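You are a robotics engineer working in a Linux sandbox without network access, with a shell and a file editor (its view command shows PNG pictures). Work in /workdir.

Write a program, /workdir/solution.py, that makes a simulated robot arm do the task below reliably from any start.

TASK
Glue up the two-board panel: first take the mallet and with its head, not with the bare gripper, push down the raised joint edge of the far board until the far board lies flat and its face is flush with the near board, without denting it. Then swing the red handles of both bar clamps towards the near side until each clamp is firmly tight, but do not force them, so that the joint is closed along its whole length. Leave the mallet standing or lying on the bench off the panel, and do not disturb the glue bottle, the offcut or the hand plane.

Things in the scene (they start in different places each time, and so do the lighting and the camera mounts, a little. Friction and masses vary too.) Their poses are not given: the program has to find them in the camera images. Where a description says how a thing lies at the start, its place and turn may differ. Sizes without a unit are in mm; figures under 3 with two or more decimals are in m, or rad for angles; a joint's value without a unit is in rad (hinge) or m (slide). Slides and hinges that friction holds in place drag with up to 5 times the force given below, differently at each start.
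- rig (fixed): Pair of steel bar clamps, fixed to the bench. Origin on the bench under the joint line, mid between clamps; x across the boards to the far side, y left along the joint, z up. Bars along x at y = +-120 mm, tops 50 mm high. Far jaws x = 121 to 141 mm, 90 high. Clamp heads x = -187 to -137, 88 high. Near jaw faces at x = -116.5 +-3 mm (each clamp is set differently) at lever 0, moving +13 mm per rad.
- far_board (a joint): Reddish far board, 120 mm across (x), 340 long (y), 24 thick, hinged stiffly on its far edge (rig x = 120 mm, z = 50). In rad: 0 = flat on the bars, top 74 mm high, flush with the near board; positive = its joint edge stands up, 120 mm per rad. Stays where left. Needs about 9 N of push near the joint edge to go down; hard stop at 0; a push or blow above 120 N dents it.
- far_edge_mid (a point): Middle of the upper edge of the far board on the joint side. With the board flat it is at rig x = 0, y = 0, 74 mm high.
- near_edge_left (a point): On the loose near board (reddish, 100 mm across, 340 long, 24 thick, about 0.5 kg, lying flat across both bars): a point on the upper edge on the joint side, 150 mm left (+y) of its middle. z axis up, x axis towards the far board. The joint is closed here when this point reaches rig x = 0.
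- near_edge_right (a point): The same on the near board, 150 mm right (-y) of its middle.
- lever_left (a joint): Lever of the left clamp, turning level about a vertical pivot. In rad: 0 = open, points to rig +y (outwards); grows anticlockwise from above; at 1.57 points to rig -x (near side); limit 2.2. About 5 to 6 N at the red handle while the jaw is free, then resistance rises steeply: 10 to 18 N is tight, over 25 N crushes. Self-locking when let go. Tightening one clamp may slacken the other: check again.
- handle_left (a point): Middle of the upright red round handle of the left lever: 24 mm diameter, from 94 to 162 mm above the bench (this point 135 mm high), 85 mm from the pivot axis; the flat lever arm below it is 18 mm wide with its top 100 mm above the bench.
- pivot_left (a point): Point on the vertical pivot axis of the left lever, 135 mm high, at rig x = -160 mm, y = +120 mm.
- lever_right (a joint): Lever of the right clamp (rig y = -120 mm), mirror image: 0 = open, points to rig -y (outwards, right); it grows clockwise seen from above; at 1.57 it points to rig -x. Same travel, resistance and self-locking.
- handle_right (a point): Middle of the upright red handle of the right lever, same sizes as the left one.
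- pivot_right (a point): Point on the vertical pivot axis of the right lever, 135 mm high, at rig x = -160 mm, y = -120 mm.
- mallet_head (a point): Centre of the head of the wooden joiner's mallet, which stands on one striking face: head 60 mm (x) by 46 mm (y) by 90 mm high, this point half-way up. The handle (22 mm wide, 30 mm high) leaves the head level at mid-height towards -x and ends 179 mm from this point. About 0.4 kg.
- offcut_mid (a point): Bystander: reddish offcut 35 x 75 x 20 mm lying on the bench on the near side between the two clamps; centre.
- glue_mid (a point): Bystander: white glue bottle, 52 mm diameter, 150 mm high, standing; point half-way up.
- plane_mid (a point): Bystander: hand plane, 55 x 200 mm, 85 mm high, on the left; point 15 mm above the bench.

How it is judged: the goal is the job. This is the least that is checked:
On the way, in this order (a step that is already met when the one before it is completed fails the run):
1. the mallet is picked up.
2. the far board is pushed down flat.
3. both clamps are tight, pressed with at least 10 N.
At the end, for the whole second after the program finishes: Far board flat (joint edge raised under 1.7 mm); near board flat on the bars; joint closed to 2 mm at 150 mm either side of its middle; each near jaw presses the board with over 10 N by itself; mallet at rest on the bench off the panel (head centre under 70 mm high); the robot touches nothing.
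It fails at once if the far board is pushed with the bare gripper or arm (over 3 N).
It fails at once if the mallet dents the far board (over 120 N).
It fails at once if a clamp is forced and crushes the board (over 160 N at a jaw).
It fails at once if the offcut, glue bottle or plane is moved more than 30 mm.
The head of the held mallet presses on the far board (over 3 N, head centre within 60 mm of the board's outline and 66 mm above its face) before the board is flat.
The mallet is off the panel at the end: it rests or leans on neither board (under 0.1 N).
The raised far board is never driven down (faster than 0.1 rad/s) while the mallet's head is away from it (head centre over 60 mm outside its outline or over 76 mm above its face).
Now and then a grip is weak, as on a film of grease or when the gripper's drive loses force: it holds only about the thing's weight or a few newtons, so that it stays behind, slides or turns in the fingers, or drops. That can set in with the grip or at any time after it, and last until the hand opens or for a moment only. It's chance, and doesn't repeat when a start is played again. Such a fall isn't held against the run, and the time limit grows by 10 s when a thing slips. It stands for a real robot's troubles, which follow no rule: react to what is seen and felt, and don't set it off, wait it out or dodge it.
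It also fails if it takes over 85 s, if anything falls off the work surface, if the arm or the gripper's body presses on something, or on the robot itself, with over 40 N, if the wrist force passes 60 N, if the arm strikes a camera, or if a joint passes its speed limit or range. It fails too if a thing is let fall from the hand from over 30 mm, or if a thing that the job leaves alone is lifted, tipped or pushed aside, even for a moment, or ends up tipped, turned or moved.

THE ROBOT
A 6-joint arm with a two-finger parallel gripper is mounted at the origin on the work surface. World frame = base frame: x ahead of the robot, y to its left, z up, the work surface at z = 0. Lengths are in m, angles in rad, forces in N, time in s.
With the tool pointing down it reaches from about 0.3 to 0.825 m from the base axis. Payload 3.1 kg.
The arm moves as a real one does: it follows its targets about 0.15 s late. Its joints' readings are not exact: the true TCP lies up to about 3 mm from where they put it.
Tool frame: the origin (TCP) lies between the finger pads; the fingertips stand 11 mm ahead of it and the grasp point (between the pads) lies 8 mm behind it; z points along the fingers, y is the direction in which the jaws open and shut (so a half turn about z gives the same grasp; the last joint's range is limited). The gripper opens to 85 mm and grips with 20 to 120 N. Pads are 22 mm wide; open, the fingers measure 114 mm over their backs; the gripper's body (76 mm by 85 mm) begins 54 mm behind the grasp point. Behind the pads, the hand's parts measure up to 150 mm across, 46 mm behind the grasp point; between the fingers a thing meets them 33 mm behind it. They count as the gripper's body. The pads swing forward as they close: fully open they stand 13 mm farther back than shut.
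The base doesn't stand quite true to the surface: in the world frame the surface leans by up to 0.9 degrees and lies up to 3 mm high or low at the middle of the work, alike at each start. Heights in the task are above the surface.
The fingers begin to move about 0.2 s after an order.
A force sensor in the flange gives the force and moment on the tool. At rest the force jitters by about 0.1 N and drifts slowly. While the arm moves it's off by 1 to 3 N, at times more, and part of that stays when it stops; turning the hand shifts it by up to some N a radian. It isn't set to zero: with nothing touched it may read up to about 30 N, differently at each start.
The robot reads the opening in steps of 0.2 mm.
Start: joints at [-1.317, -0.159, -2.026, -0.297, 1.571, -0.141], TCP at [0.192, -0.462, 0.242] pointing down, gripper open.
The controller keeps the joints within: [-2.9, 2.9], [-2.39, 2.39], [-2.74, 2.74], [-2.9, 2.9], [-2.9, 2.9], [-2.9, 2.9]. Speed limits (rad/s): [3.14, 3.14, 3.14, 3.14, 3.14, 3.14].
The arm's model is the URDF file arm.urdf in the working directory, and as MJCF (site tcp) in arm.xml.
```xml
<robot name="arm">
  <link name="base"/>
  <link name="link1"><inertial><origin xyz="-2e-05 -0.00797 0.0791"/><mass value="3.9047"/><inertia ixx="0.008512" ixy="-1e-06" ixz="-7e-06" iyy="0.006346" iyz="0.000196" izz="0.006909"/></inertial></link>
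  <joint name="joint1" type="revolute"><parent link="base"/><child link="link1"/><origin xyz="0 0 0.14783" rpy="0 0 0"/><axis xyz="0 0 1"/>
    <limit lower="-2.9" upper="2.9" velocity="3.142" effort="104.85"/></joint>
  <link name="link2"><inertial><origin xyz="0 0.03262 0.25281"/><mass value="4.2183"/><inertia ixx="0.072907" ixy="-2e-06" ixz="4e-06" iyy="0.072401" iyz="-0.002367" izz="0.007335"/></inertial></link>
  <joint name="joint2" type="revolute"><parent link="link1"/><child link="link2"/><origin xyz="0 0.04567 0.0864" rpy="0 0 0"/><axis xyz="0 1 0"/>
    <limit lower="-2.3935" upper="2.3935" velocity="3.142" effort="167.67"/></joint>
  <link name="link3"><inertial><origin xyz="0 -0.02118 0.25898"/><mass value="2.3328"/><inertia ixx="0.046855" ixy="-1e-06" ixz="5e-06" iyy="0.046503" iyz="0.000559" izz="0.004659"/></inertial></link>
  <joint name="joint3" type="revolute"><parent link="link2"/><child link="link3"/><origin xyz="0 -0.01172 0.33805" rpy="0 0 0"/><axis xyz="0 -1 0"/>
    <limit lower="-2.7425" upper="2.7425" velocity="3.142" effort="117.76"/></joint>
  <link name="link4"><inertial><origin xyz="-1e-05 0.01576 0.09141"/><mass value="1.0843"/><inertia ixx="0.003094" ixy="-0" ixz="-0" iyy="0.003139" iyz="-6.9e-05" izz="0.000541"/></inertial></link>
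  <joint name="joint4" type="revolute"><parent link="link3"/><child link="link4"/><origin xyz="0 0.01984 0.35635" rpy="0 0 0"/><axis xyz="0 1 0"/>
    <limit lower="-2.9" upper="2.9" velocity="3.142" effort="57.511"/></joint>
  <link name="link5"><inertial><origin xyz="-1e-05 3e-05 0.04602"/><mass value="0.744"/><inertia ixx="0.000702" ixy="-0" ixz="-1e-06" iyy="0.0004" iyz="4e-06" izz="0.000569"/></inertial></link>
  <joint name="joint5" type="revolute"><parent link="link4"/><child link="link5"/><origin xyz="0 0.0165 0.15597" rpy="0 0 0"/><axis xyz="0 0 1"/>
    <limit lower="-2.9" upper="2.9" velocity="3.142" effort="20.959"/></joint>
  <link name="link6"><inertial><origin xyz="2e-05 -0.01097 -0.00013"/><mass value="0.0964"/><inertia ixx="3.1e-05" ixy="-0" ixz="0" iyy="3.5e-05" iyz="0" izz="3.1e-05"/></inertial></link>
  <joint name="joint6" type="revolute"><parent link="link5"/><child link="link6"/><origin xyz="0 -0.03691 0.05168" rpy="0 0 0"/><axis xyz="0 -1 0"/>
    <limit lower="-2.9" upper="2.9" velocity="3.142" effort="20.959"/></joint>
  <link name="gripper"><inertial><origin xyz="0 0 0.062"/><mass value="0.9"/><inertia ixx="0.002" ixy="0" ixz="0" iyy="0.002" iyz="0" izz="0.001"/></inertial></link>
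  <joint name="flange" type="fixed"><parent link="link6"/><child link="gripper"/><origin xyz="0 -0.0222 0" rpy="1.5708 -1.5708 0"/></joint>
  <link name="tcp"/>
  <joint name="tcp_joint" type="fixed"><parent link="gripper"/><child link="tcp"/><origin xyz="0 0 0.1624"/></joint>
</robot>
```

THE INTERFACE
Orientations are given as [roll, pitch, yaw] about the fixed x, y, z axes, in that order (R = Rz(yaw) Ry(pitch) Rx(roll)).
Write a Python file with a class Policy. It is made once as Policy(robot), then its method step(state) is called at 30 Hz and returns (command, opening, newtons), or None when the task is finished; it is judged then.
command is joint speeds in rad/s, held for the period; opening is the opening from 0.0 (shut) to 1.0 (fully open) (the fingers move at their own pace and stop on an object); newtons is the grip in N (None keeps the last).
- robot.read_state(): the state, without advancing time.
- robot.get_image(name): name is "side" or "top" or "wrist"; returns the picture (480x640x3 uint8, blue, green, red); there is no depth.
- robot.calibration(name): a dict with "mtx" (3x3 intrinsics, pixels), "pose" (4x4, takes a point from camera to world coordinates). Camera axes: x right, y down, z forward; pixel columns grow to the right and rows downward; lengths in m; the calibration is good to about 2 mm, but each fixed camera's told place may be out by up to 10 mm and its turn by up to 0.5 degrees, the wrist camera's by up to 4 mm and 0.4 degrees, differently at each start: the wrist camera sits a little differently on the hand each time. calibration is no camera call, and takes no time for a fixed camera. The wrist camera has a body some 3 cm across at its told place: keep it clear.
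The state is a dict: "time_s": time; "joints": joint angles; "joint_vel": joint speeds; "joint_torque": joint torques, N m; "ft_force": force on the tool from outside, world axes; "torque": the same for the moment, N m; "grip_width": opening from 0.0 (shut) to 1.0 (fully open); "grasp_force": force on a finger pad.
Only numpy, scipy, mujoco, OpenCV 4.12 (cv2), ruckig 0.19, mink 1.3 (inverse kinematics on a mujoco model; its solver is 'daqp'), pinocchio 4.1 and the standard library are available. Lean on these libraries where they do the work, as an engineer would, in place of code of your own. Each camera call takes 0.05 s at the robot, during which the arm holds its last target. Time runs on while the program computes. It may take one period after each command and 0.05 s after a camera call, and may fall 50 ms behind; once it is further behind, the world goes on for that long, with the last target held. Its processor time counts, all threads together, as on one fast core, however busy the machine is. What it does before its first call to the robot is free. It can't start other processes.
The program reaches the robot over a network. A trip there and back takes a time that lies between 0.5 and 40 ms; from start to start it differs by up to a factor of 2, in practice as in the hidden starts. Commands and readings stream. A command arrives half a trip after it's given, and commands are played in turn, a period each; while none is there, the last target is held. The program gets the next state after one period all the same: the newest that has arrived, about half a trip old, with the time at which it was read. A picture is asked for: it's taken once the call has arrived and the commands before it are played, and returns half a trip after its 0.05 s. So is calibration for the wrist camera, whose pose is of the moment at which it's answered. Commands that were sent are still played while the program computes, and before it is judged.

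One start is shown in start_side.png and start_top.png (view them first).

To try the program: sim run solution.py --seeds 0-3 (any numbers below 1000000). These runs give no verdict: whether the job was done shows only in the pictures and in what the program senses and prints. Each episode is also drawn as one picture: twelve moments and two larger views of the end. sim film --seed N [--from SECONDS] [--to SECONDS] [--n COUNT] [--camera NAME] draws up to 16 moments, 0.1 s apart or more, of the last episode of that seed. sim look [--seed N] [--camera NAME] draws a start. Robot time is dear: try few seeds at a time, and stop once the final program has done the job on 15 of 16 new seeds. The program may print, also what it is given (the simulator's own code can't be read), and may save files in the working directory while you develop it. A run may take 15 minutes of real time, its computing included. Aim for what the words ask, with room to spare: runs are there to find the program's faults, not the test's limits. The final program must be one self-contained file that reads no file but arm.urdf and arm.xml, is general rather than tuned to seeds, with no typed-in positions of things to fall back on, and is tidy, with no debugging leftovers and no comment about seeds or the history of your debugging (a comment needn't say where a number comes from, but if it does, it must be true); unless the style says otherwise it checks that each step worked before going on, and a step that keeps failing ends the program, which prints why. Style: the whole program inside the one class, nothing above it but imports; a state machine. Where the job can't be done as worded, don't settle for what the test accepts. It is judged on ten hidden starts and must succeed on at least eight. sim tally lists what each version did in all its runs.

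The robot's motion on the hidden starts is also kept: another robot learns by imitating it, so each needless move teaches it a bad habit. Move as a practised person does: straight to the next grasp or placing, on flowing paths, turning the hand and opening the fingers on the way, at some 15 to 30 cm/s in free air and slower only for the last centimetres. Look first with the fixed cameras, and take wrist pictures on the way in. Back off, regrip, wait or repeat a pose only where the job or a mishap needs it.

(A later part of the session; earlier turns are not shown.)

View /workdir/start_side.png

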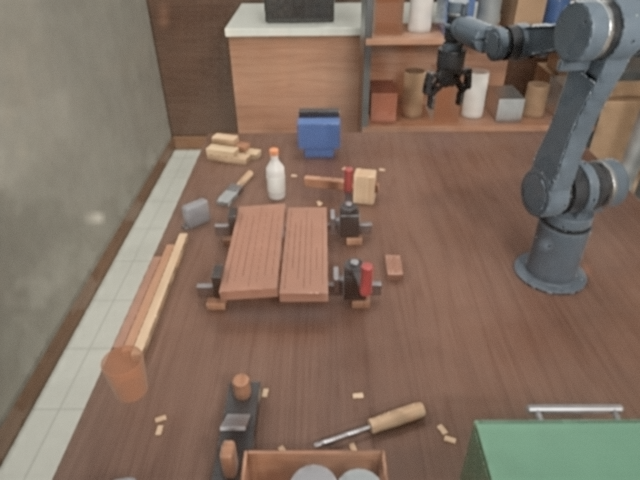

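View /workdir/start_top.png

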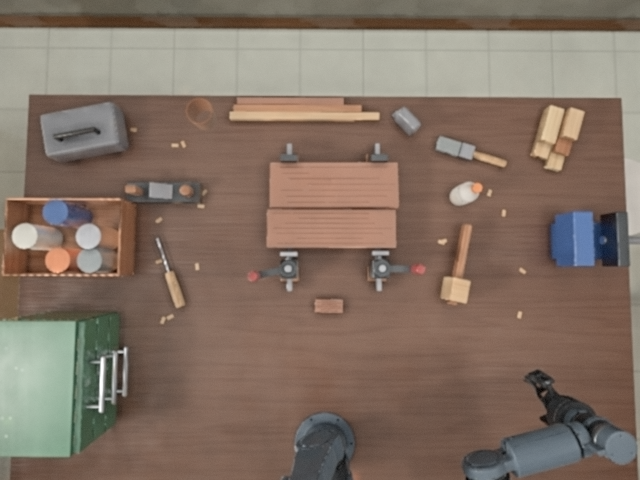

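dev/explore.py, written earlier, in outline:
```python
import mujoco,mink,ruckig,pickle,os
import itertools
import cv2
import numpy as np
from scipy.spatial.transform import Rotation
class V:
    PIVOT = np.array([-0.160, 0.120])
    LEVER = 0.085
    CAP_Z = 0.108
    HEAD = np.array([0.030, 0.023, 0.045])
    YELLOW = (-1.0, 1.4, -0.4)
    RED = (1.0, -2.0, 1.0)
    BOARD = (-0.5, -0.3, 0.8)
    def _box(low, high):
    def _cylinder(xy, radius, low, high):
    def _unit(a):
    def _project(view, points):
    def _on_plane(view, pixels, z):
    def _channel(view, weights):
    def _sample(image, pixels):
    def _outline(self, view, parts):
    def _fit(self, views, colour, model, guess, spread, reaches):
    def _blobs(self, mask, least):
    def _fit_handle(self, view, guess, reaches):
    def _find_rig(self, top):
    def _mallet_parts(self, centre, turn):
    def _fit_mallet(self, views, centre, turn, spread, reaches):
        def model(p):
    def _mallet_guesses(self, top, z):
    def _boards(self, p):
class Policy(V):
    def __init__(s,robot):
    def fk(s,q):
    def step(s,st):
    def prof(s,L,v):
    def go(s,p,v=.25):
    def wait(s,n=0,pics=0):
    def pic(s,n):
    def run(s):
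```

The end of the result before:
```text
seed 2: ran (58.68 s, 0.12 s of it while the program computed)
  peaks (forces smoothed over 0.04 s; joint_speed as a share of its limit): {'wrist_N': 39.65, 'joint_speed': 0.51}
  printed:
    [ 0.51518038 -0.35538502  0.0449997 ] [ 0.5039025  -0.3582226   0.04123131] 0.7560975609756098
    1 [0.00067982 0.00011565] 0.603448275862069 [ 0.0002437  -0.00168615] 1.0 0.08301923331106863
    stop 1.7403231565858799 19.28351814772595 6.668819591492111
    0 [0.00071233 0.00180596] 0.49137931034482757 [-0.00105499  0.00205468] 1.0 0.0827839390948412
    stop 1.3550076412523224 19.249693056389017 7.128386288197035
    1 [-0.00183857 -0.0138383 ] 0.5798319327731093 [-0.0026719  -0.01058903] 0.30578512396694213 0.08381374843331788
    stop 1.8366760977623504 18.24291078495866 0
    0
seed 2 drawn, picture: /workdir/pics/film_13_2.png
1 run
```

```bash
cd /workdir; python3 -c "import matplotlib; print(matplotlib.__version__)"; cat > dev/plot.py <<'E'
import numpy as np,cv2
COL=[(200,0,0),(0,140,0),(0,0,220),(0,150,200),(160,0,160),(0,0,0)]
def panel(x,ys,title,w=900,h=330):
    im=np.full((h,w,3),255,np.uint8);x=np.asarray(x);ys=np.atleast_2d(ys)
    if len(x)<2: return im
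    x0,x1=x.min(),x.max()+1e-9;y0,y1=np.nanmin(ys),np.nanmax(ys)+1e-9
    X=lambda v:(55+(v-x0)/(x1-x0)*(w-70));Y=lambda v:(h-22-(v-y0)/(y1-y0)*(h-45))
    def ticks(a,b):
        s=10**np.floor(np.log10((b-a)/5));s*=[k for k in(1,2,5,10) if (b-a)/(s*k)<12][0];return np.arange(np.ceil(a/s)*s,b,s)
    for t in ticks(x0,x1): cv2.line(im,(int(X(t)),15),(int(X(t)),h-20),(225,)*3);cv2.putText(im,f'{t:.4g}',(int(X(t))-12,h-5),0,.4,(0,0,0))
    for t in ticks(y0,y1): cv2.line(im,(50,int(Y(t))),(w,int(Y(t))),(225,)*3);cv2.putText(im,f'{round(t,6):.4g}',(2,int(Y(t))+4),0,.4,(0,0,0))
    for y,c in zip(ys,COL): cv2.polylines(im,[np.c_[X(x),Y(y)].astype(np.int32)],False,c,1,cv2.LINE_AA)
    cv2.putText(im,title,(60,13),0,.5,(0,0,0));return im
def save(ps,fn,n=2):
    while len(ps)%n: ps.append(ps[0]*0+255)
    cv2.imwrite(fn,np.vstack([np.hstack(ps[i:i+n]) for i in range(0,len(ps),n)]))
E
cat > dev/m3.py <<'E'
import pickle,sys;sys.path.insert(0,'dev')
from plot import *
L,P=pickle.load(open(f'dev/e{sys.argv[1]}.pkl','rb'))
A=lambda k:np.array([l[k] for l in L]);t=A('time_s');F=A('ft_force');T=A('T');po=A('pose');tag=A('tag')
ps=[panel(t,F.T,'F'),panel(t,(T[:,:3,3]-po[:,:3]).T.clip(-.008,.008)*1e3,'track'),panel(t,[A('grasp_force'),A('grip_width')*85],'grasp')]
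m=(tag=='press')|(tag=='hold');F0=F[m][0]
ps+=[panel(t[m],(F[m]-F0).T,'press t'),panel(T[m,2,3]*1e3,(F[m]-F0).T,'press vs z meas'),panel(po[m,2]*1e3,(F[m]-F0).T,'press vs z cmd')]
for i,sg in((1,-1),(0,1)):
    m=(tag==f'lever{i}')|(tag==f'hold{i}');f=F[m]-F[m][0];R=T[m,:3,:3];fl=np.einsum('nij,ni->nj',R,f)
    ps+=[panel(-sg*(np.arctan2(R[:,1,0],R[:,0,0]))*-1+np.pi/2,[*fl.T,A('grasp_force')[m],A('grip_width')[m]*85-68],f'lever{i} tool xyz, grasp, width'),panel(t[m],[*fl.T,A('grasp_force')[m]],'t')]
save(ps,'dev/a.png')
print(np.unique(np.diff(t).round(3),return_counts=True))
print([(p['tag'],round(p['a']['time_s'],3),round(p['b']['time_s'],3)) for p in P][:16])
W=[p for p in P if p['name']=='wrist'];W=W[-20:]
cv2.imwrite('dev/b.png',np.vstack([np.hstack([cv2.resize(p['image'],None,fx=.6,fy=.6) for p in W[i*5:i*5+5]]) for i in range(4)]))
E
python3 dev/m3.py 0
```

View /workdir/dev/a.png

View /workdir/dev/b.png

View /workdir/pics/film_13_2.png

```text
(array([0.033, 0.083, 0.092, 0.133, 0.142]), array([1617,   29,    6,    1,    1]))
[('', 0.0, 0.05), ('', 0.05, 0.108), ('reach', 0.275, 0.325), ('reach', 0.525, 0.575), ('reach', 0.775, 0.825), ('reach', 1.025, 1.075), ('reach', 1.275, 1.325), ('reach', 1.525, 1.583), ('reach', 1.783, 1.833), ('reach', 2.033, 2.083), ('reach', 2.283, 2.333), ('reach', 2.533, 2.583), ('reach', 2.783, 2.842), ('reach', 3.042, 3.092), ('reach', 3.458, 3.508), ('down', 3.642, 3.692)]
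Traceback (most recent call last):
  File "<string>", line 1, in <module>
    import matplotlib; print(matplotlib.__version__)
    ^^^^^^^^^^^^^^^^^
ModuleNotFoundError: No module named 'matplotlib'
```

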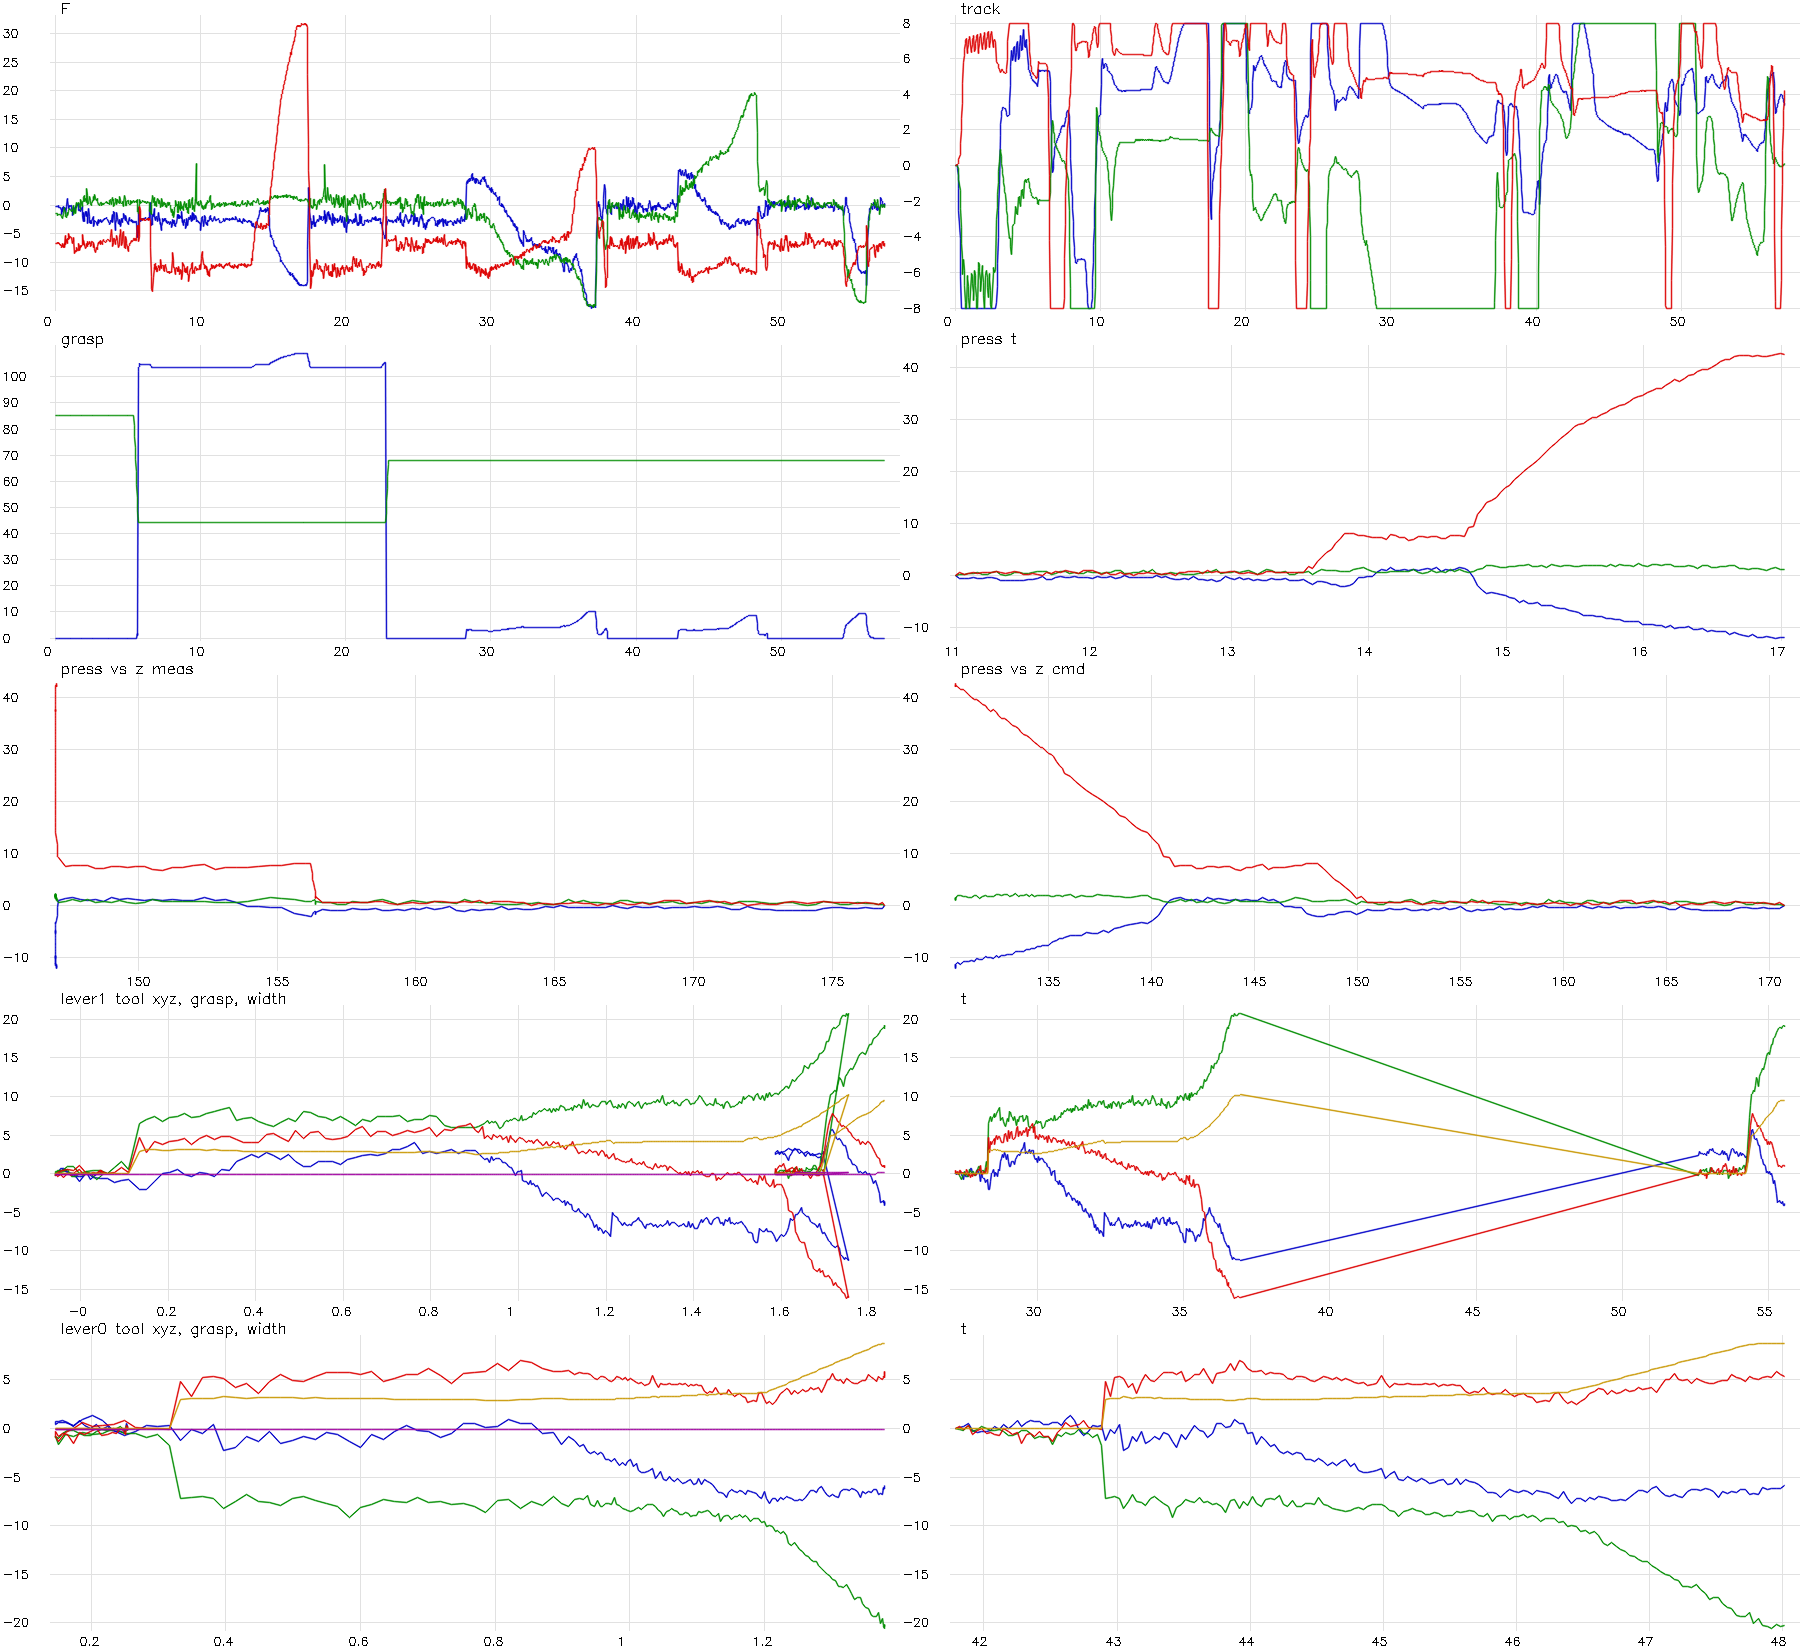

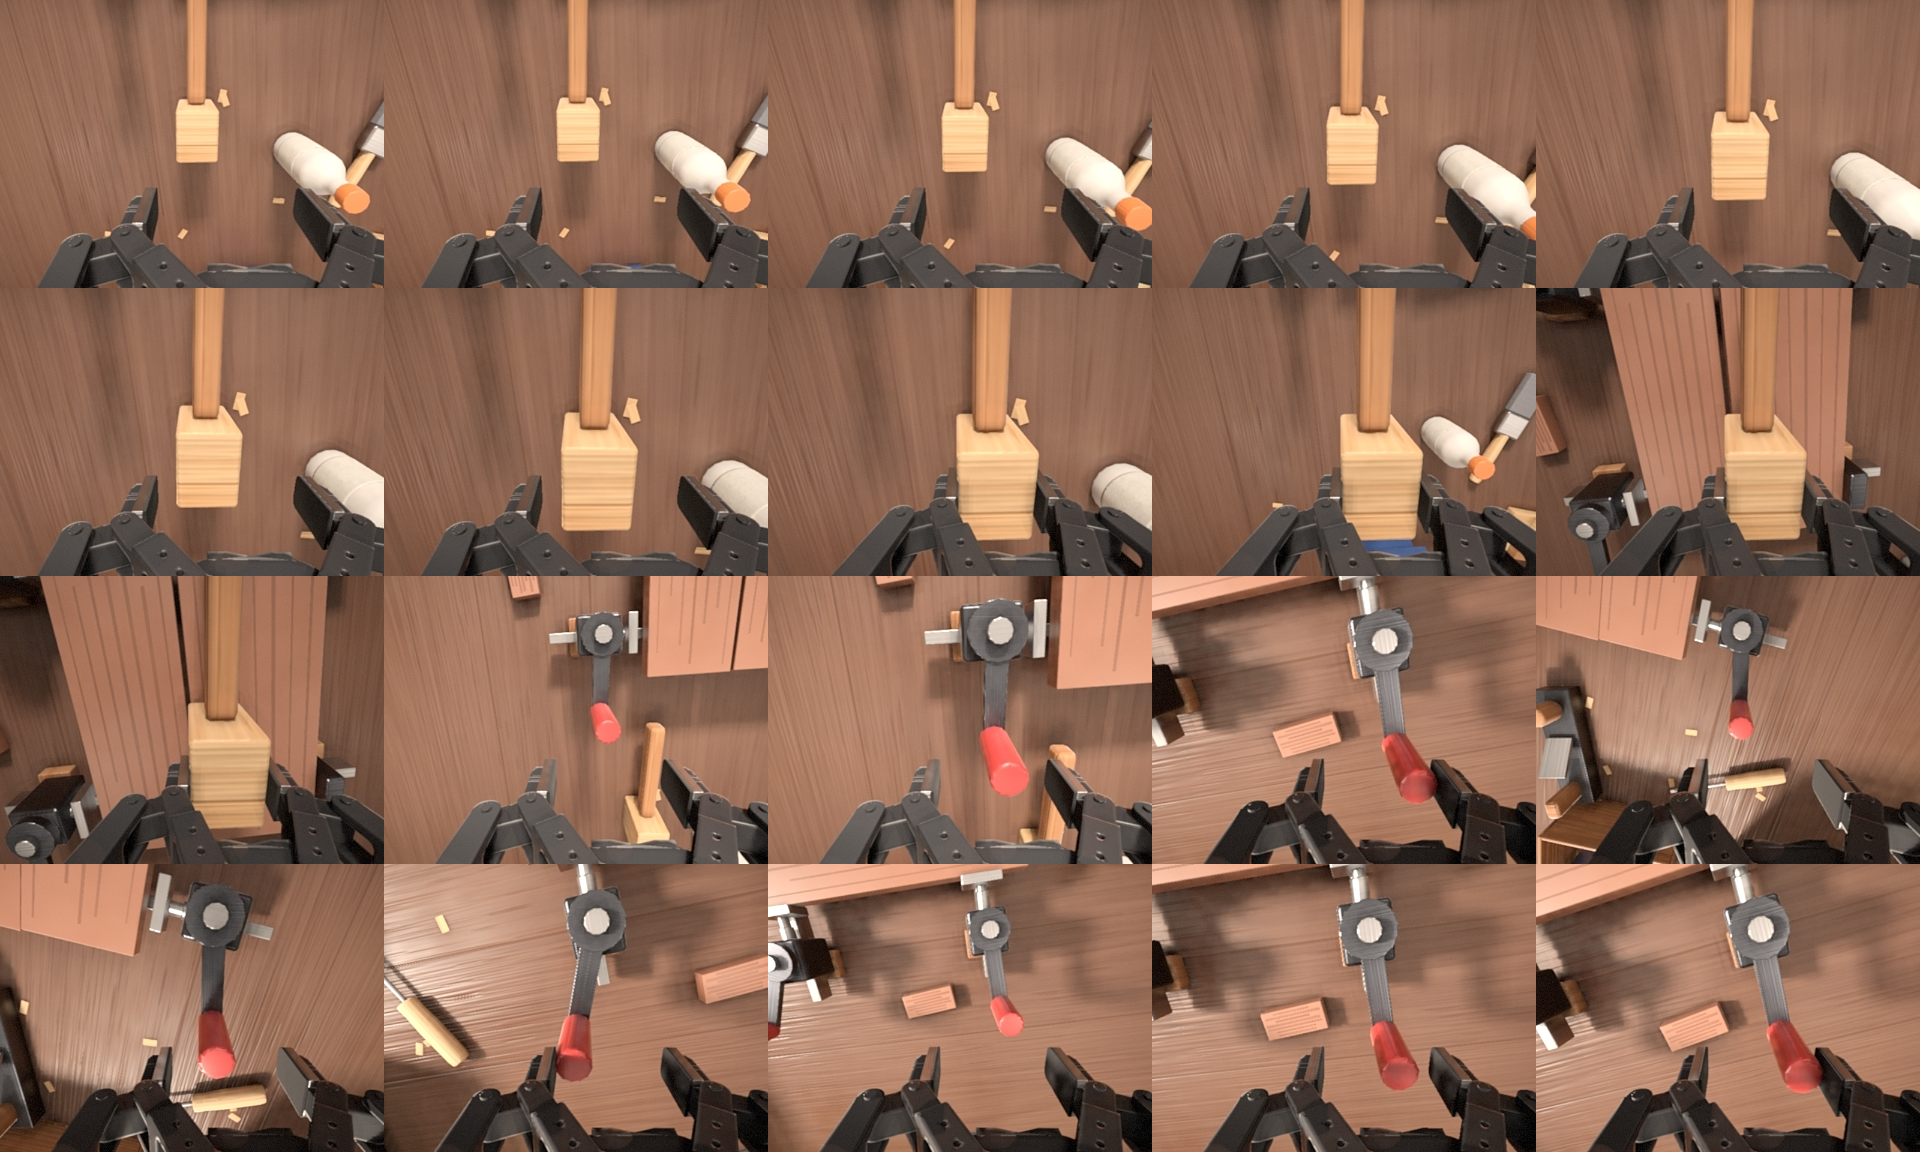

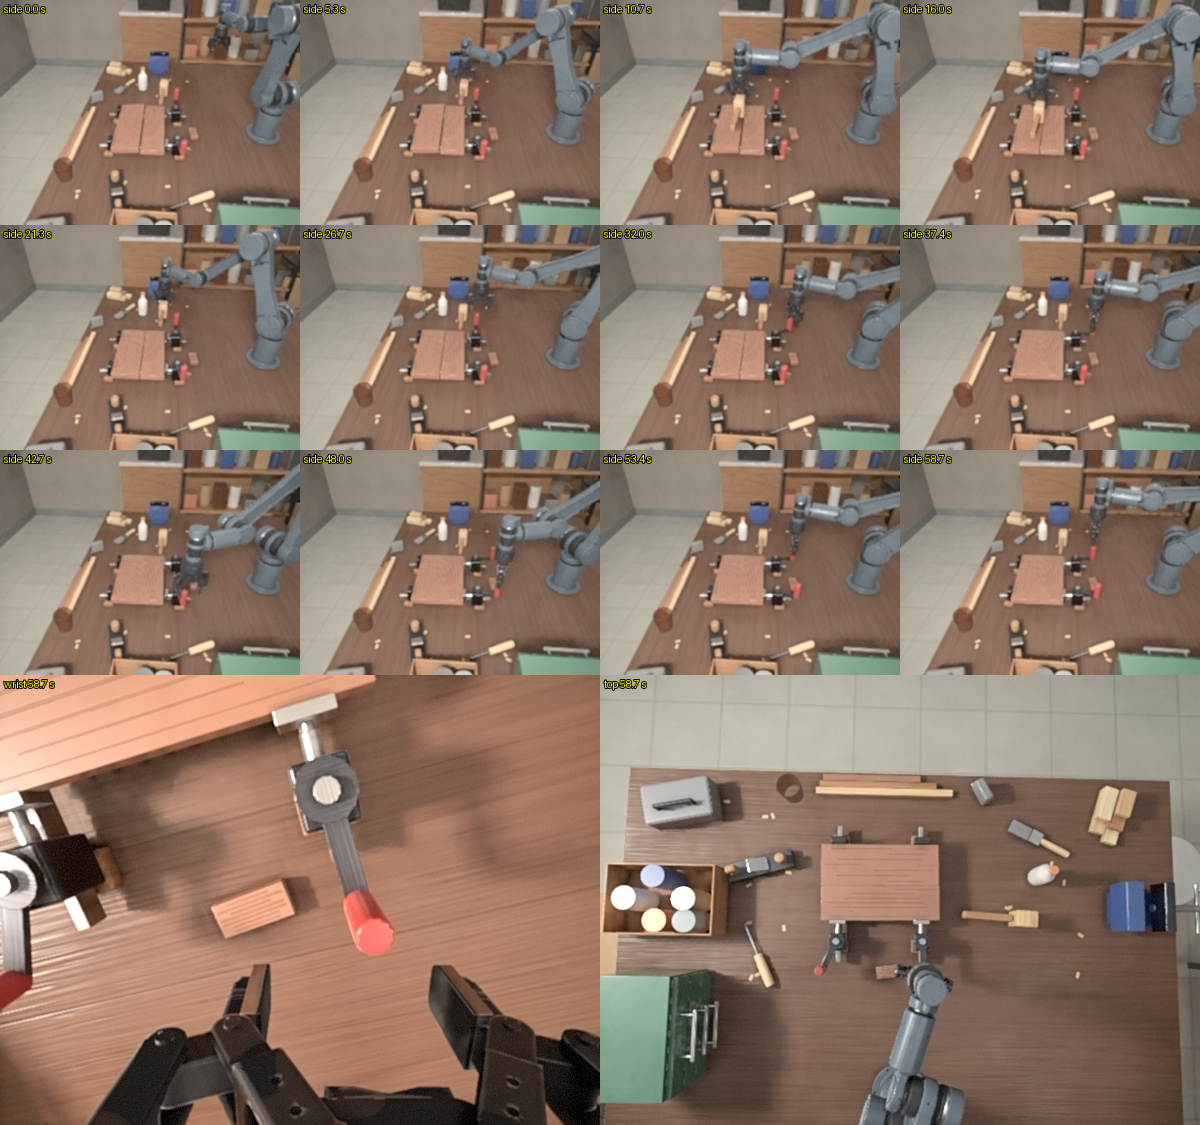

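```bash
cd /workdir; cat > dev/m4.py <<'E'
import pickle,sys;sys.path.insert(0,'dev')
from plot import *
from explore import *
np.set_printoptions(precision=4,suppress=True,linewidth=190)
L,P=pickle.load(open(f'dev/e0.pkl','rb'))
A=lambda k:np.array([l[k] for l in L]);t=A('time_s');F=A('ft_force');T=A('T');po=A('pose');tag=A('tag');q=A('joints');qc=A('q');qv=A('joint_vel')
for i in range(len(t)-1):
    if tag[i]!=tag[i+1] or i<3: print(tag[i],round(t[i],2),q[i]-qc[i],(T[i,:3,3]-po[i,:3])*1e3,abs(qv[i]).max().round(3))
s=Policy(None);s.YELLOW=s.WOOD
X=np.linalg.inv(s.fk(P[2]['b']['joints']))@P[2]['pose']
for p in P:
    if p['name']=='wrist' and p['tag'] in('reach','down'):
        o=[]
        for w in (0,.5,1):
            v=dict(image=p['image'],mtx=p['mtx'],pose=s.fk(p['a']['joints']*(1-w)+w*p['b']['joints'])@X)
            c,R,f=s._fit_mallet([v],np.array([.504,-.358,.042]),Rotation.from_euler('z',1.49+np.pi).as_matrix(),(.02,.02,.005,1e-4,1e-4,.05),(.02,.01,.004,.002));o+=[c*1e3]
        print(p['tag'],*[x.round(1) for x in o],round(f,2),(s.fk(p['b']['joints'])-s.fk(p['a']['joints']))[:3,3]*1e3)
top=P[0];side=P[1]
piv,gr,sc=s._find_rig(top);ac=piv[0]-piv[1];yaw=np.arctan2(-ac[0],ac[1]);org=piv.mean(0)+.16*s._unit(yaw)
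p,fb=s._fit([side],s.BOARD,s._boards,[*org,yaw,0,.1,-.007,0,0,0,0],[.015,.015,.015,.015,.05,.004,.006,.015,.01,.015],(.02,.012,.006,.003,.003));print(p)
for v in P[2:]:
    if v['name']=='side':
        print(v['tag'],s._fit([v],s.BOARD,lambda a:s._boards(np.r_[p[:4],a,p[5:]])[:1],[.03],[.1],(.015,.006,.003)))
ps=[]
for i,sg in((1,-1),(0,1)):
    m=(tag==f'lever{i}')|(tag==f'hold{i}');H=T[m,:2,3]+sg*.022*T[m,:2,1];d=H-(piv[i]+[-.0106,-.002])
    ang=sg*(np.arctan2(d[:,1],d[:,0])-yaw)%(2*np.pi)-np.pi/2
    ps+=[panel(ang,[2*A('grasp_force')[m]],'pad'),panel(ang,[np.linalg.norm(d,axis=1)*1e3,T[m,2,3]*1e3-60],'r,z'),panel(ang,(T[m,:3,3]-po[m,:3]).T*1e3,'err'),panel(ang,(q[m]-qc[m]).T*1e3,'qerr')]
m=t<11
ps+=[panel(t[m],(q[m]-qc[m]).T.clip(-.02,.02)*1e3,'qerr'),panel(t[m],qv[m].T,'qv')]
save(ps,'dev/a.png')
E
python3 dev/m4.py
```

View /workdir/dev/a.png

```text
 0.0 [0. 0. 0. 0. 0. 0.] [0. 0. 0.] 0.001
reach 0.14 [-0.     -0.0001 -0.      0.      0.      0.0001] [-0.0183 -0.0023  0.0359] 0.0
reach 0.18 [-0.0004 -0.0002  0.      0.0001 -0.      0.001 ] [-0.1704 -0.0542  0.0629] 0.001
reach 3.46 [ 0.0023 -0.0009  0.0058 -0.0069 -0.0027  0.0002] [ 3.19   -1.6386  5.1794] 0.012
down 5.23 [ 0.0038 -0.0011  0.0074 -0.0065 -0.001   0.    ] [ 4.9962 -1.5491  5.4868] 0.017
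grip 6.23 [ 0.0034 -0.0006  0.007  -0.0098 -0.0004 -0.0016] [ 5.3082 -1.9575  5.7164] 0.0
lift 7.68 [ 0.0031  0.0037  0.0012 -0.0098 -0.0011 -0.0016] [ 2.9001 -0.3283  0.4308] 0.033
carry 10.9 [-0.0006 -0.0007  0.0086 -0.0064 -0.0016  0.    ] [ 4.7726 -1.0965  6.2912] 0.019
press 16.69 [ 0.004  -0.0102  0.0154 -0.0121 -0.0014  0.0058] [ 9.8887  1.4394 16.5543] 0.016
hold 17.02 [ 0.004  -0.0097  0.0145 -0.0156 -0.0014  0.0058] [10.2407  1.4092 16.5894] 0.0
back 21.54 [ 0.0035 -0.0015  0.0101 -0.0045 -0.0019  0.0001] [ 5.3208 -2.3888  6.694 ] 0.032
set 24.28 [ 0.0027  0.0087 -0.0071 -0.0234 -0.0003  0.    ] [ 2.7211 -0.2556 -4.2483] 0.167
to1 27.09 [ 0.0042 -0.003   0.0076 -0.0042 -0.0016 -0.0001] [ 4.3266 -0.5008  6.0077] 0.033
lever1 36.62 [-0.022  -0.0069  0.0011 -0.0077 -0.0152 -0.0155] [  1.2107 -11.9322   4.6763] 0.15
hold1 36.95 [-0.0186 -0.0047  0.0021 -0.0087 -0.0162  0.0049] [  1.657  -10.9953   4.6379] 0.006
off 38.53 [ 0.0026  0.0013  0.0033 -0.01    0.0029 -0.0048] [3.2833 0.6818 3.4878] 0.03
to0 41.7 [ 0.0019 -0.0011  0.0094 -0.0055 -0.0009 -0.    ] [4.4086 2.85   6.3977] 0.026
lever0 47.68 [ 0.0196  0.008   0.0083 -0.0147  0.0134  0.0227] [ 0.9323 11.5516  4.1875] 0.145
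hold0 48.02 [ 0.0165  0.0055  0.0067 -0.0137  0.014   0.003 ] [ 0.9115 10.3434  4.1864] 0.006
off 49.6 [ 0.0024  0.0026  0.0049 -0.0115 -0.0026  0.0001] [3.5865 1.6288 4.1017] 0.037
to1 52.51 [ 0.004  -0.0012  0.0098 -0.0038 -0.0016  0.0003] [ 4.4546 -0.3631  6.3643] 0.038
lever1 55.22 [-0.0066 -0.0026  0.0021 -0.0028 -0.0104 -0.013 ] [ 0.7835 -5.0702  2.6157] 0.15
hold1 55.56 [-0.0034  0.0001  0.0033 -0.0039 -0.0117  0.0074] [ 1.2727 -4.302   2.5508] 0.005
reach [ 504.1 -346.7   42.1] [ 503.9 -346.    42.2] [ 503.7 -345.4   42.2] 1.0 [ 0.0935  0.0386 -0.0012]
reach [ 503.7 -346.3   42.2] [ 503.3 -354.2   42.1] [ 503.9 -348.1   42.3] 0.5 [4.9879 1.3588 0.6123]
reach [ 502.9 -346.5   42.2] [ 502.4 -351.2   42.1] [ 502.6 -352.    42.1] 0.2 [ 7.432   2.3053 -0.8439]
reach [ 501.4 -348.5   43.5] [ 502.1 -340.1   43.3] [ 502.3 -355.5   41.9] 0.41 [ 7.4217  2.2304 -0.9098]
reach [ 501.2 -350.2   43.1] [ 503.9 -339.9   42.7] [ 502.2 -359.4   42.1] 0.23 [ 6.967   1.9308 -0.9045]
reach [ 500.8 -354.    42.3] [ 502.7 -346.5   42.4] [ 503.9 -353.3   42.1] 0.54 [ 8.8888  2.7914 -1.0771]
reach [ 501.5 -353.2   41.3] [ 503.2 -348.2   41.5] [ 504.8 -343.3   41.6] 1.0 [ 6.8785  1.7444 -0.8992]
reach [ 502.  -354.5   40.2] [ 504.5 -349.9   40. ] [ 507.4 -345.4   40.6] 0.64 [ 7.7259  2.4158 -0.9138]
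reach [ 502.8 -356.3   40.3] [ 505.4 -353.1   40.1] [ 507.9 -349.9   40. ] 0.54 [ 7.0495  1.699  -0.8952]
reach [ 503.5 -357.5   39.4] [ 506.9 -354.8   39. ] [ 510.2 -352.    38.8] 0.68 [ 7.9883  2.791  -0.8884]
reach [ 503.7 -357.3   41.5] [ 507.  -355.7   41.9] [ 510.3 -354.1   41.9] 0.68 [ 6.9684  2.1928 -0.9076]
reach [ 504.  -358.2   40.2] [ 505.  -358.1   40.1] [ 505.9 -357.9   40.1] 0.64 [ 1.8806  0.5291 -0.1199]
reach [ 504.  -358.3   40.3] [ 503.9 -358.4   40.2] [ 503.9 -358.6   40.3] 0.73 [-0.1215 -0.3572 -0.0118]
down [ 504.  -358.3   40.2] [ 504.  -358.6   40.1] [ 504.  -358.9   40.1] 0.73 [-0.0575 -0.5661 -0.0244]
down [ 504.  -358.2   40.7] [ 504.  -357.7   39.4] [ 503.9 -357.2   37.9] 0.75 [-0.0679  0.4731 -4.0094]
down [ 503.9 -358.3   39.9] [ 503.6 -357.5   37.5] [ 503.2 -356.1   36.3] 0.48 [-0.6886  0.5331 -6.8872]
down [ 504.1 -358.3   40.5] [ 503.6 -357.5   37.3] [ 503.2 -356.4   34.7] 0.43 [-0.7473  0.6384 -8.0233]
down [ 504.  -358.5   40.8] [ 503.7 -358.    37.6] [ 503.3 -357.4   34.7] 0.71 [-0.6224  0.5738 -6.8483]
down [ 504.1 -358.4   41.5] [ 503.7 -358.    38.3] [ 503.4 -357.5   35.2] 0.69 [-0.62    0.5879 -6.7962]
down [ 504.1 -358.5   42.2] [ 503.6 -358.4   40.1] [ 503.2 -358.2   38.1] 0.8 [-0.8579  0.1258 -4.2328]
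[ 0.6164  0.0744  0.0132 -0.0002  0.0851 -0.0079 -0.0015  0.0012 -0.0089 -0.0083]
hold (array([0.0053]), np.float64(0.5166666666666667))
back (array([0.0085]), np.float64(0.55))
off (array([0.0054]), np.float64(0.5916666666666667))
```

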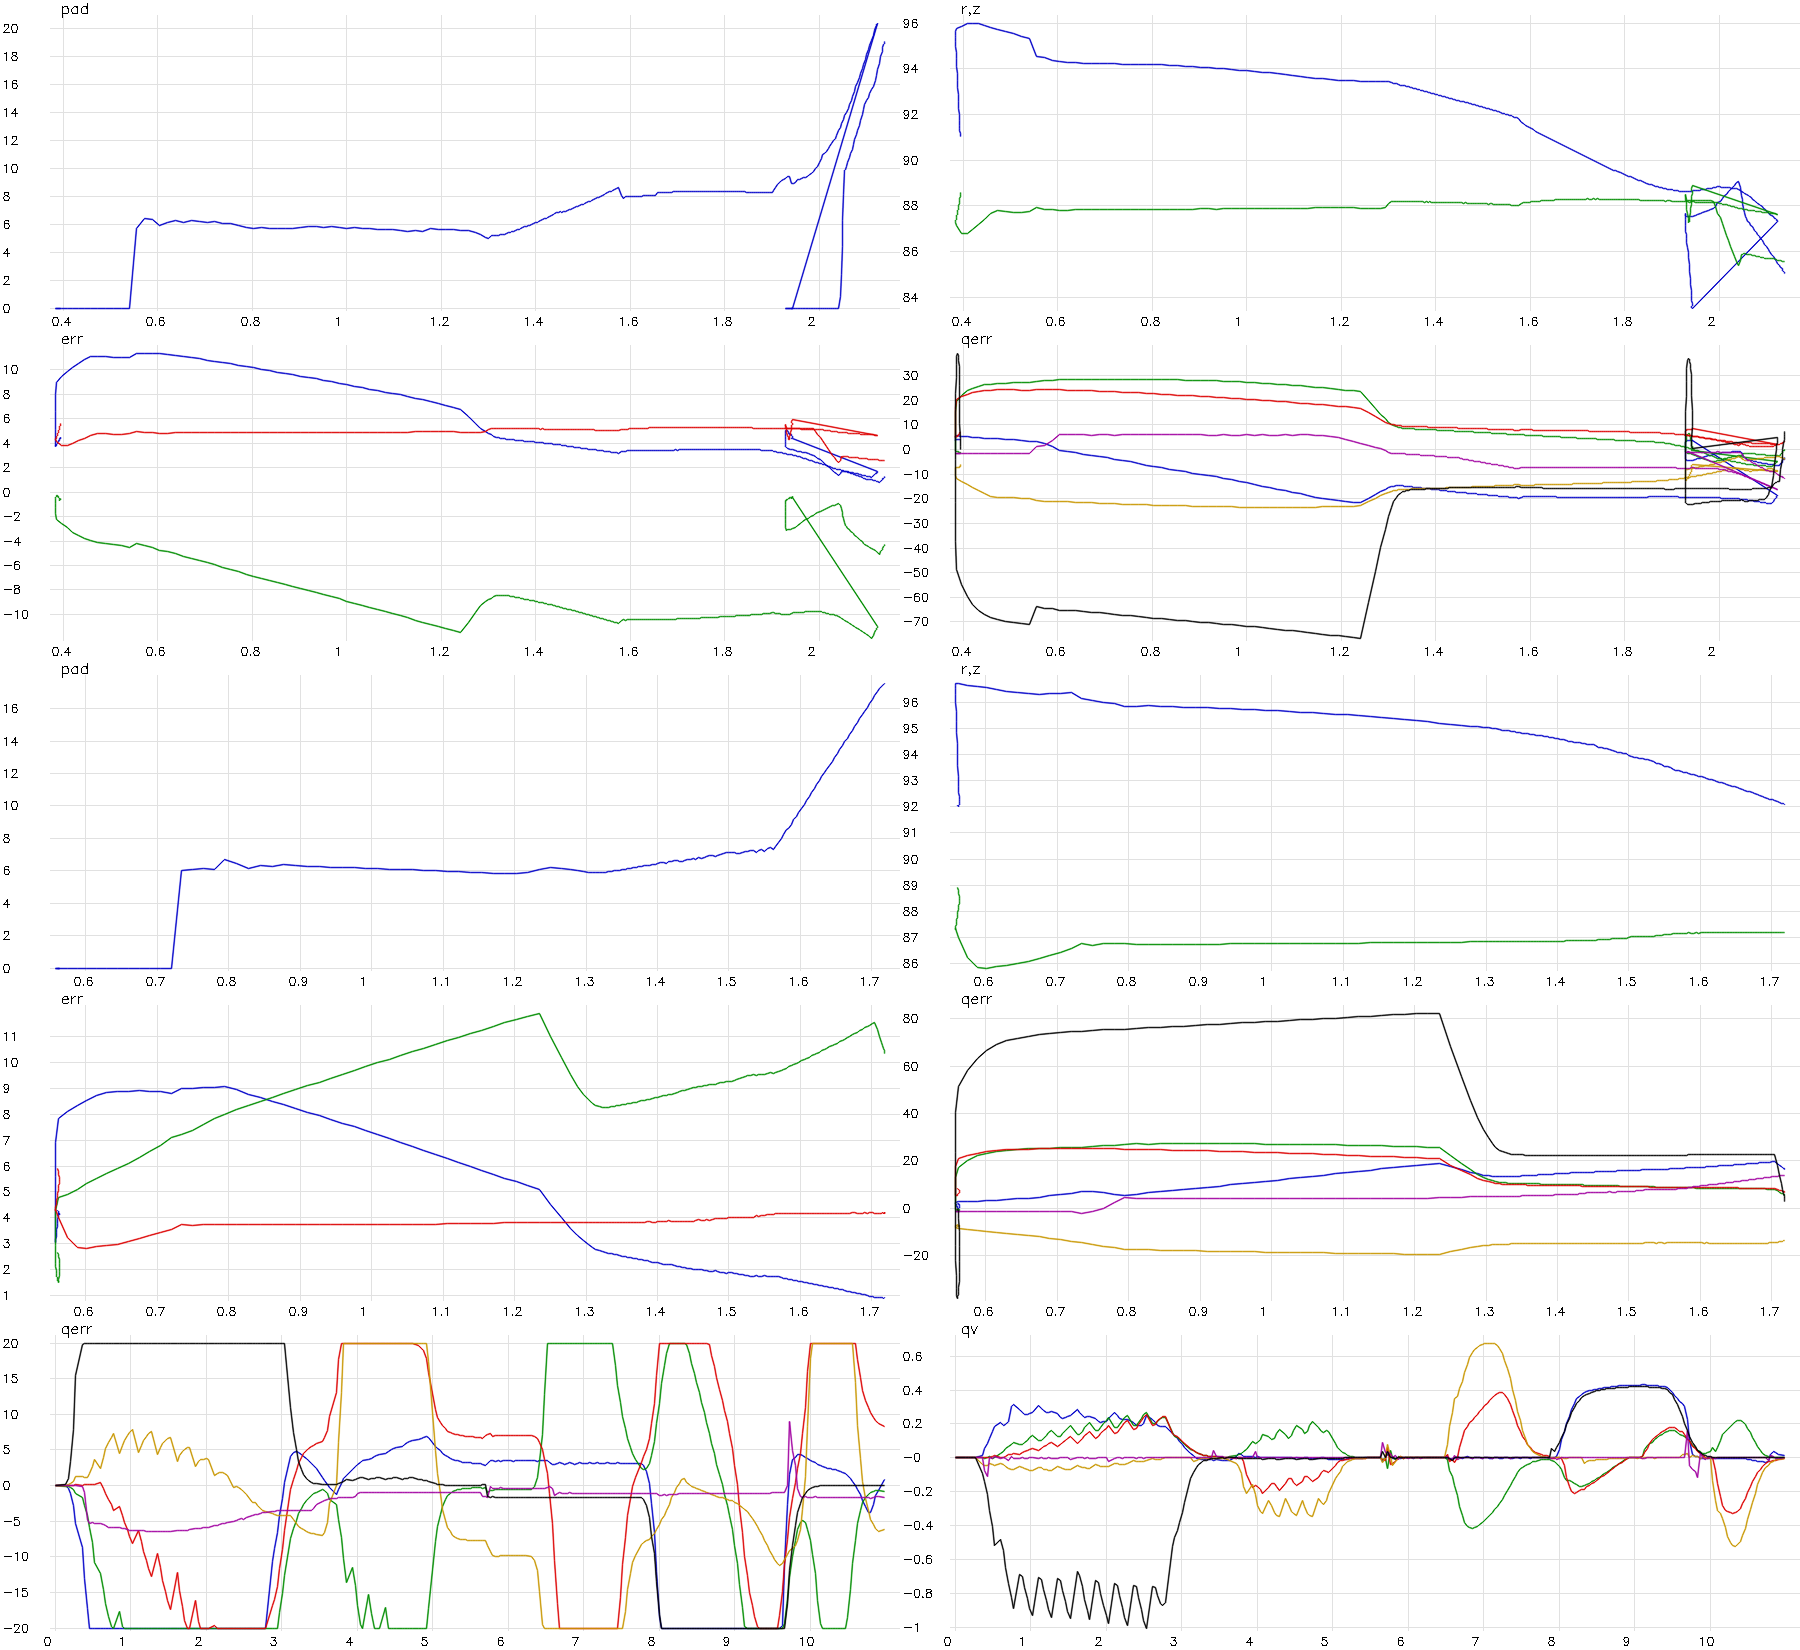

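```bash
cd /workdir; cat > dev/m4.py <<'E'
import pickle,sys;sys.path.insert(0,'dev')
from plot import *
from explore import *
np.set_printoptions(precision=4,suppress=True,linewidth=190)
L,P=pickle.load(open(f'dev/e0.pkl','rb'))
A=lambda k:np.array([l[k] for l in L]);t=A('time_s');F=A('ft_force');T=A('T');po=A('pose');tag=A('tag');q=A('joints');qc=A('q');qv=A('joint_vel')
s=Policy(None);s.YELLOW=s.WOOD
top=P[0];side=P[1]
piv,gr,sc=s._find_rig(top);ac=piv[0]-piv[1];yaw=np.arctan2(-ac[0],ac[1]);org=piv.mean(0)+.16*s._unit(yaw)
ims=[]
for p in P:
    if p['name']=='wrist' and p['tag'][:-1] in('to','hold') :
        i=int(p['tag'][-1]);sg=1-2*i
        hs=s._on_plane(p,s._blobs(s._channel(p,s.RED)>55,200),.14);h=hs[np.argmin(np.linalg.norm(hs-piv[i],axis=1))]
        H,f=s._fit([p],s.RED,lambda p:[s._cylinder(p[:2],.012,.1+p[2],.161+p[2])],[*h,0],(.02,.02,.005),(.015,.006,.003,.002))
        c,f2=s._fit([p],(1.0,0.0,0.0),lambda p:[s._cylinder(p[:2],p[3],.108+p[2],.108+p[2])],[*(piv[i]+[-.0106,-.002]),H[2],.009],(.01,.01,1e-4,.003),(.008,.004,.002))
        d=H[:2]-c[:2];Tt=s.fk(p['a']['joints'])
        print(p['tag'],round(p['a']['time_s'],1),H,round(f,2),c,round(f2,2),'ang',(sg*(np.arctan2(d[1],d[0])-yaw)%(2*np.pi)-np.pi/2).round(3),np.linalg.norm(d).round(4),'in tool',(np.linalg.inv(Tt)@[*H[:2],.162+H[2],1])[:3]*1e3)
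    if p['name']=='top':
        ims.append(cv2.resize(p['image'][140:330,220:440],None,fx=2,fy=2))
        r=s._find_rig(p)
        h=s._fit_handle(p,s._on_plane(p,s._blobs(s._channel(p,s.RED)>55,20),.15)[0],(.008,.004))[0]
cv2.imwrite('dev/b.png',np.hstack(ims))
ps=[]
for i,sg in((1,-1),(0,1)):
    m=(t>27)&(t<38)|(t>52.6)&(t<56.3) if i else (t>42)&(t<49);H=T[m,:2,3]-sg*.022*T[m,:2,1];d=H-(piv[i]+[-.0106,-.002])
    ang=sg*(np.arctan2(d[:,1],d[:,0])-yaw)%(2*np.pi)-np.pi/2
    ps+=[panel(ang,[2*A('grasp_force')[m]],'pad')];k=ang>ang.max()-.35;ps+=[panel(ang[k],[2*A('grasp_force')[m][k]],'pad')]
save(ps,'dev/a.png')
E
python3 dev/m4.py
```

View /workdir/dev/a.png

```text
to1 25.9 [ 0.4385 -0.1428 -0.0078] 1.0 [ 0.4422 -0.0562 -0.0078  0.0092] 1.0 ang 0.052 0.0867 in tool [-2.835   8.8101 71.8873]
to1 27.1 [ 0.4387 -0.143  -0.0059] 0.95 [ 0.4423 -0.0559 -0.0059  0.0091] 1.0 ang 0.052 0.0872 in tool [-3.3484  9.4556 -6.9459]
hold1 37.0 [ 0.3503 -0.0531 -0.0063] 0.94 [ 0.4375 -0.0539 -0.0063  0.0091] 1.0 ang 1.59 0.0872 in tool [-8.0605 24.8746 -7.7708]
to0 40.5 [ 0.4164  0.2719 -0.0075] 0.78 [ 0.4371  0.1884 -0.0075  0.0092] 1.0 ang 0.232 0.086 in tool [ 1.1836 -8.9449 71.1156]
to0 41.7 [ 0.4158  0.2726 -0.0075] 0.83 [ 0.4366  0.1885 -0.0075  0.0092] 1.0 ang 0.232 0.0867 in tool [-0.6302 -5.5522 -5.0192]
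hold0 48.0 [ 0.3532  0.2169 -0.01  ] 0.68 [ 0.435   0.1855 -0.01    0.0093] 1.0 ang 1.194 0.0876 in tool [ -3.3256 -22.1251  -4.4407]
to1 51.3 [ 0.3509 -0.0593 -0.0079] 0.91 [ 0.4377 -0.0544 -0.0079  0.0092] 1.0 ang 1.525 0.0869 in tool [-7.9044 27.0917 71.6495]
to1 52.5 [ 0.3503 -0.0588 -0.0072] 0.9 [ 0.4376 -0.0537 -0.0072  0.0092] 1.0 ang 1.523 0.0875 in tool [-8.7689 14.1285 -5.5339]
hold1 55.6 [ 0.3507 -0.0517 -0.0055] 0.98 [ 0.4375 -0.0532 -0.0055  0.0091] 1.0 ang 1.599 0.0869 in tool [ -6.7477  24.509  -10.7025]
```

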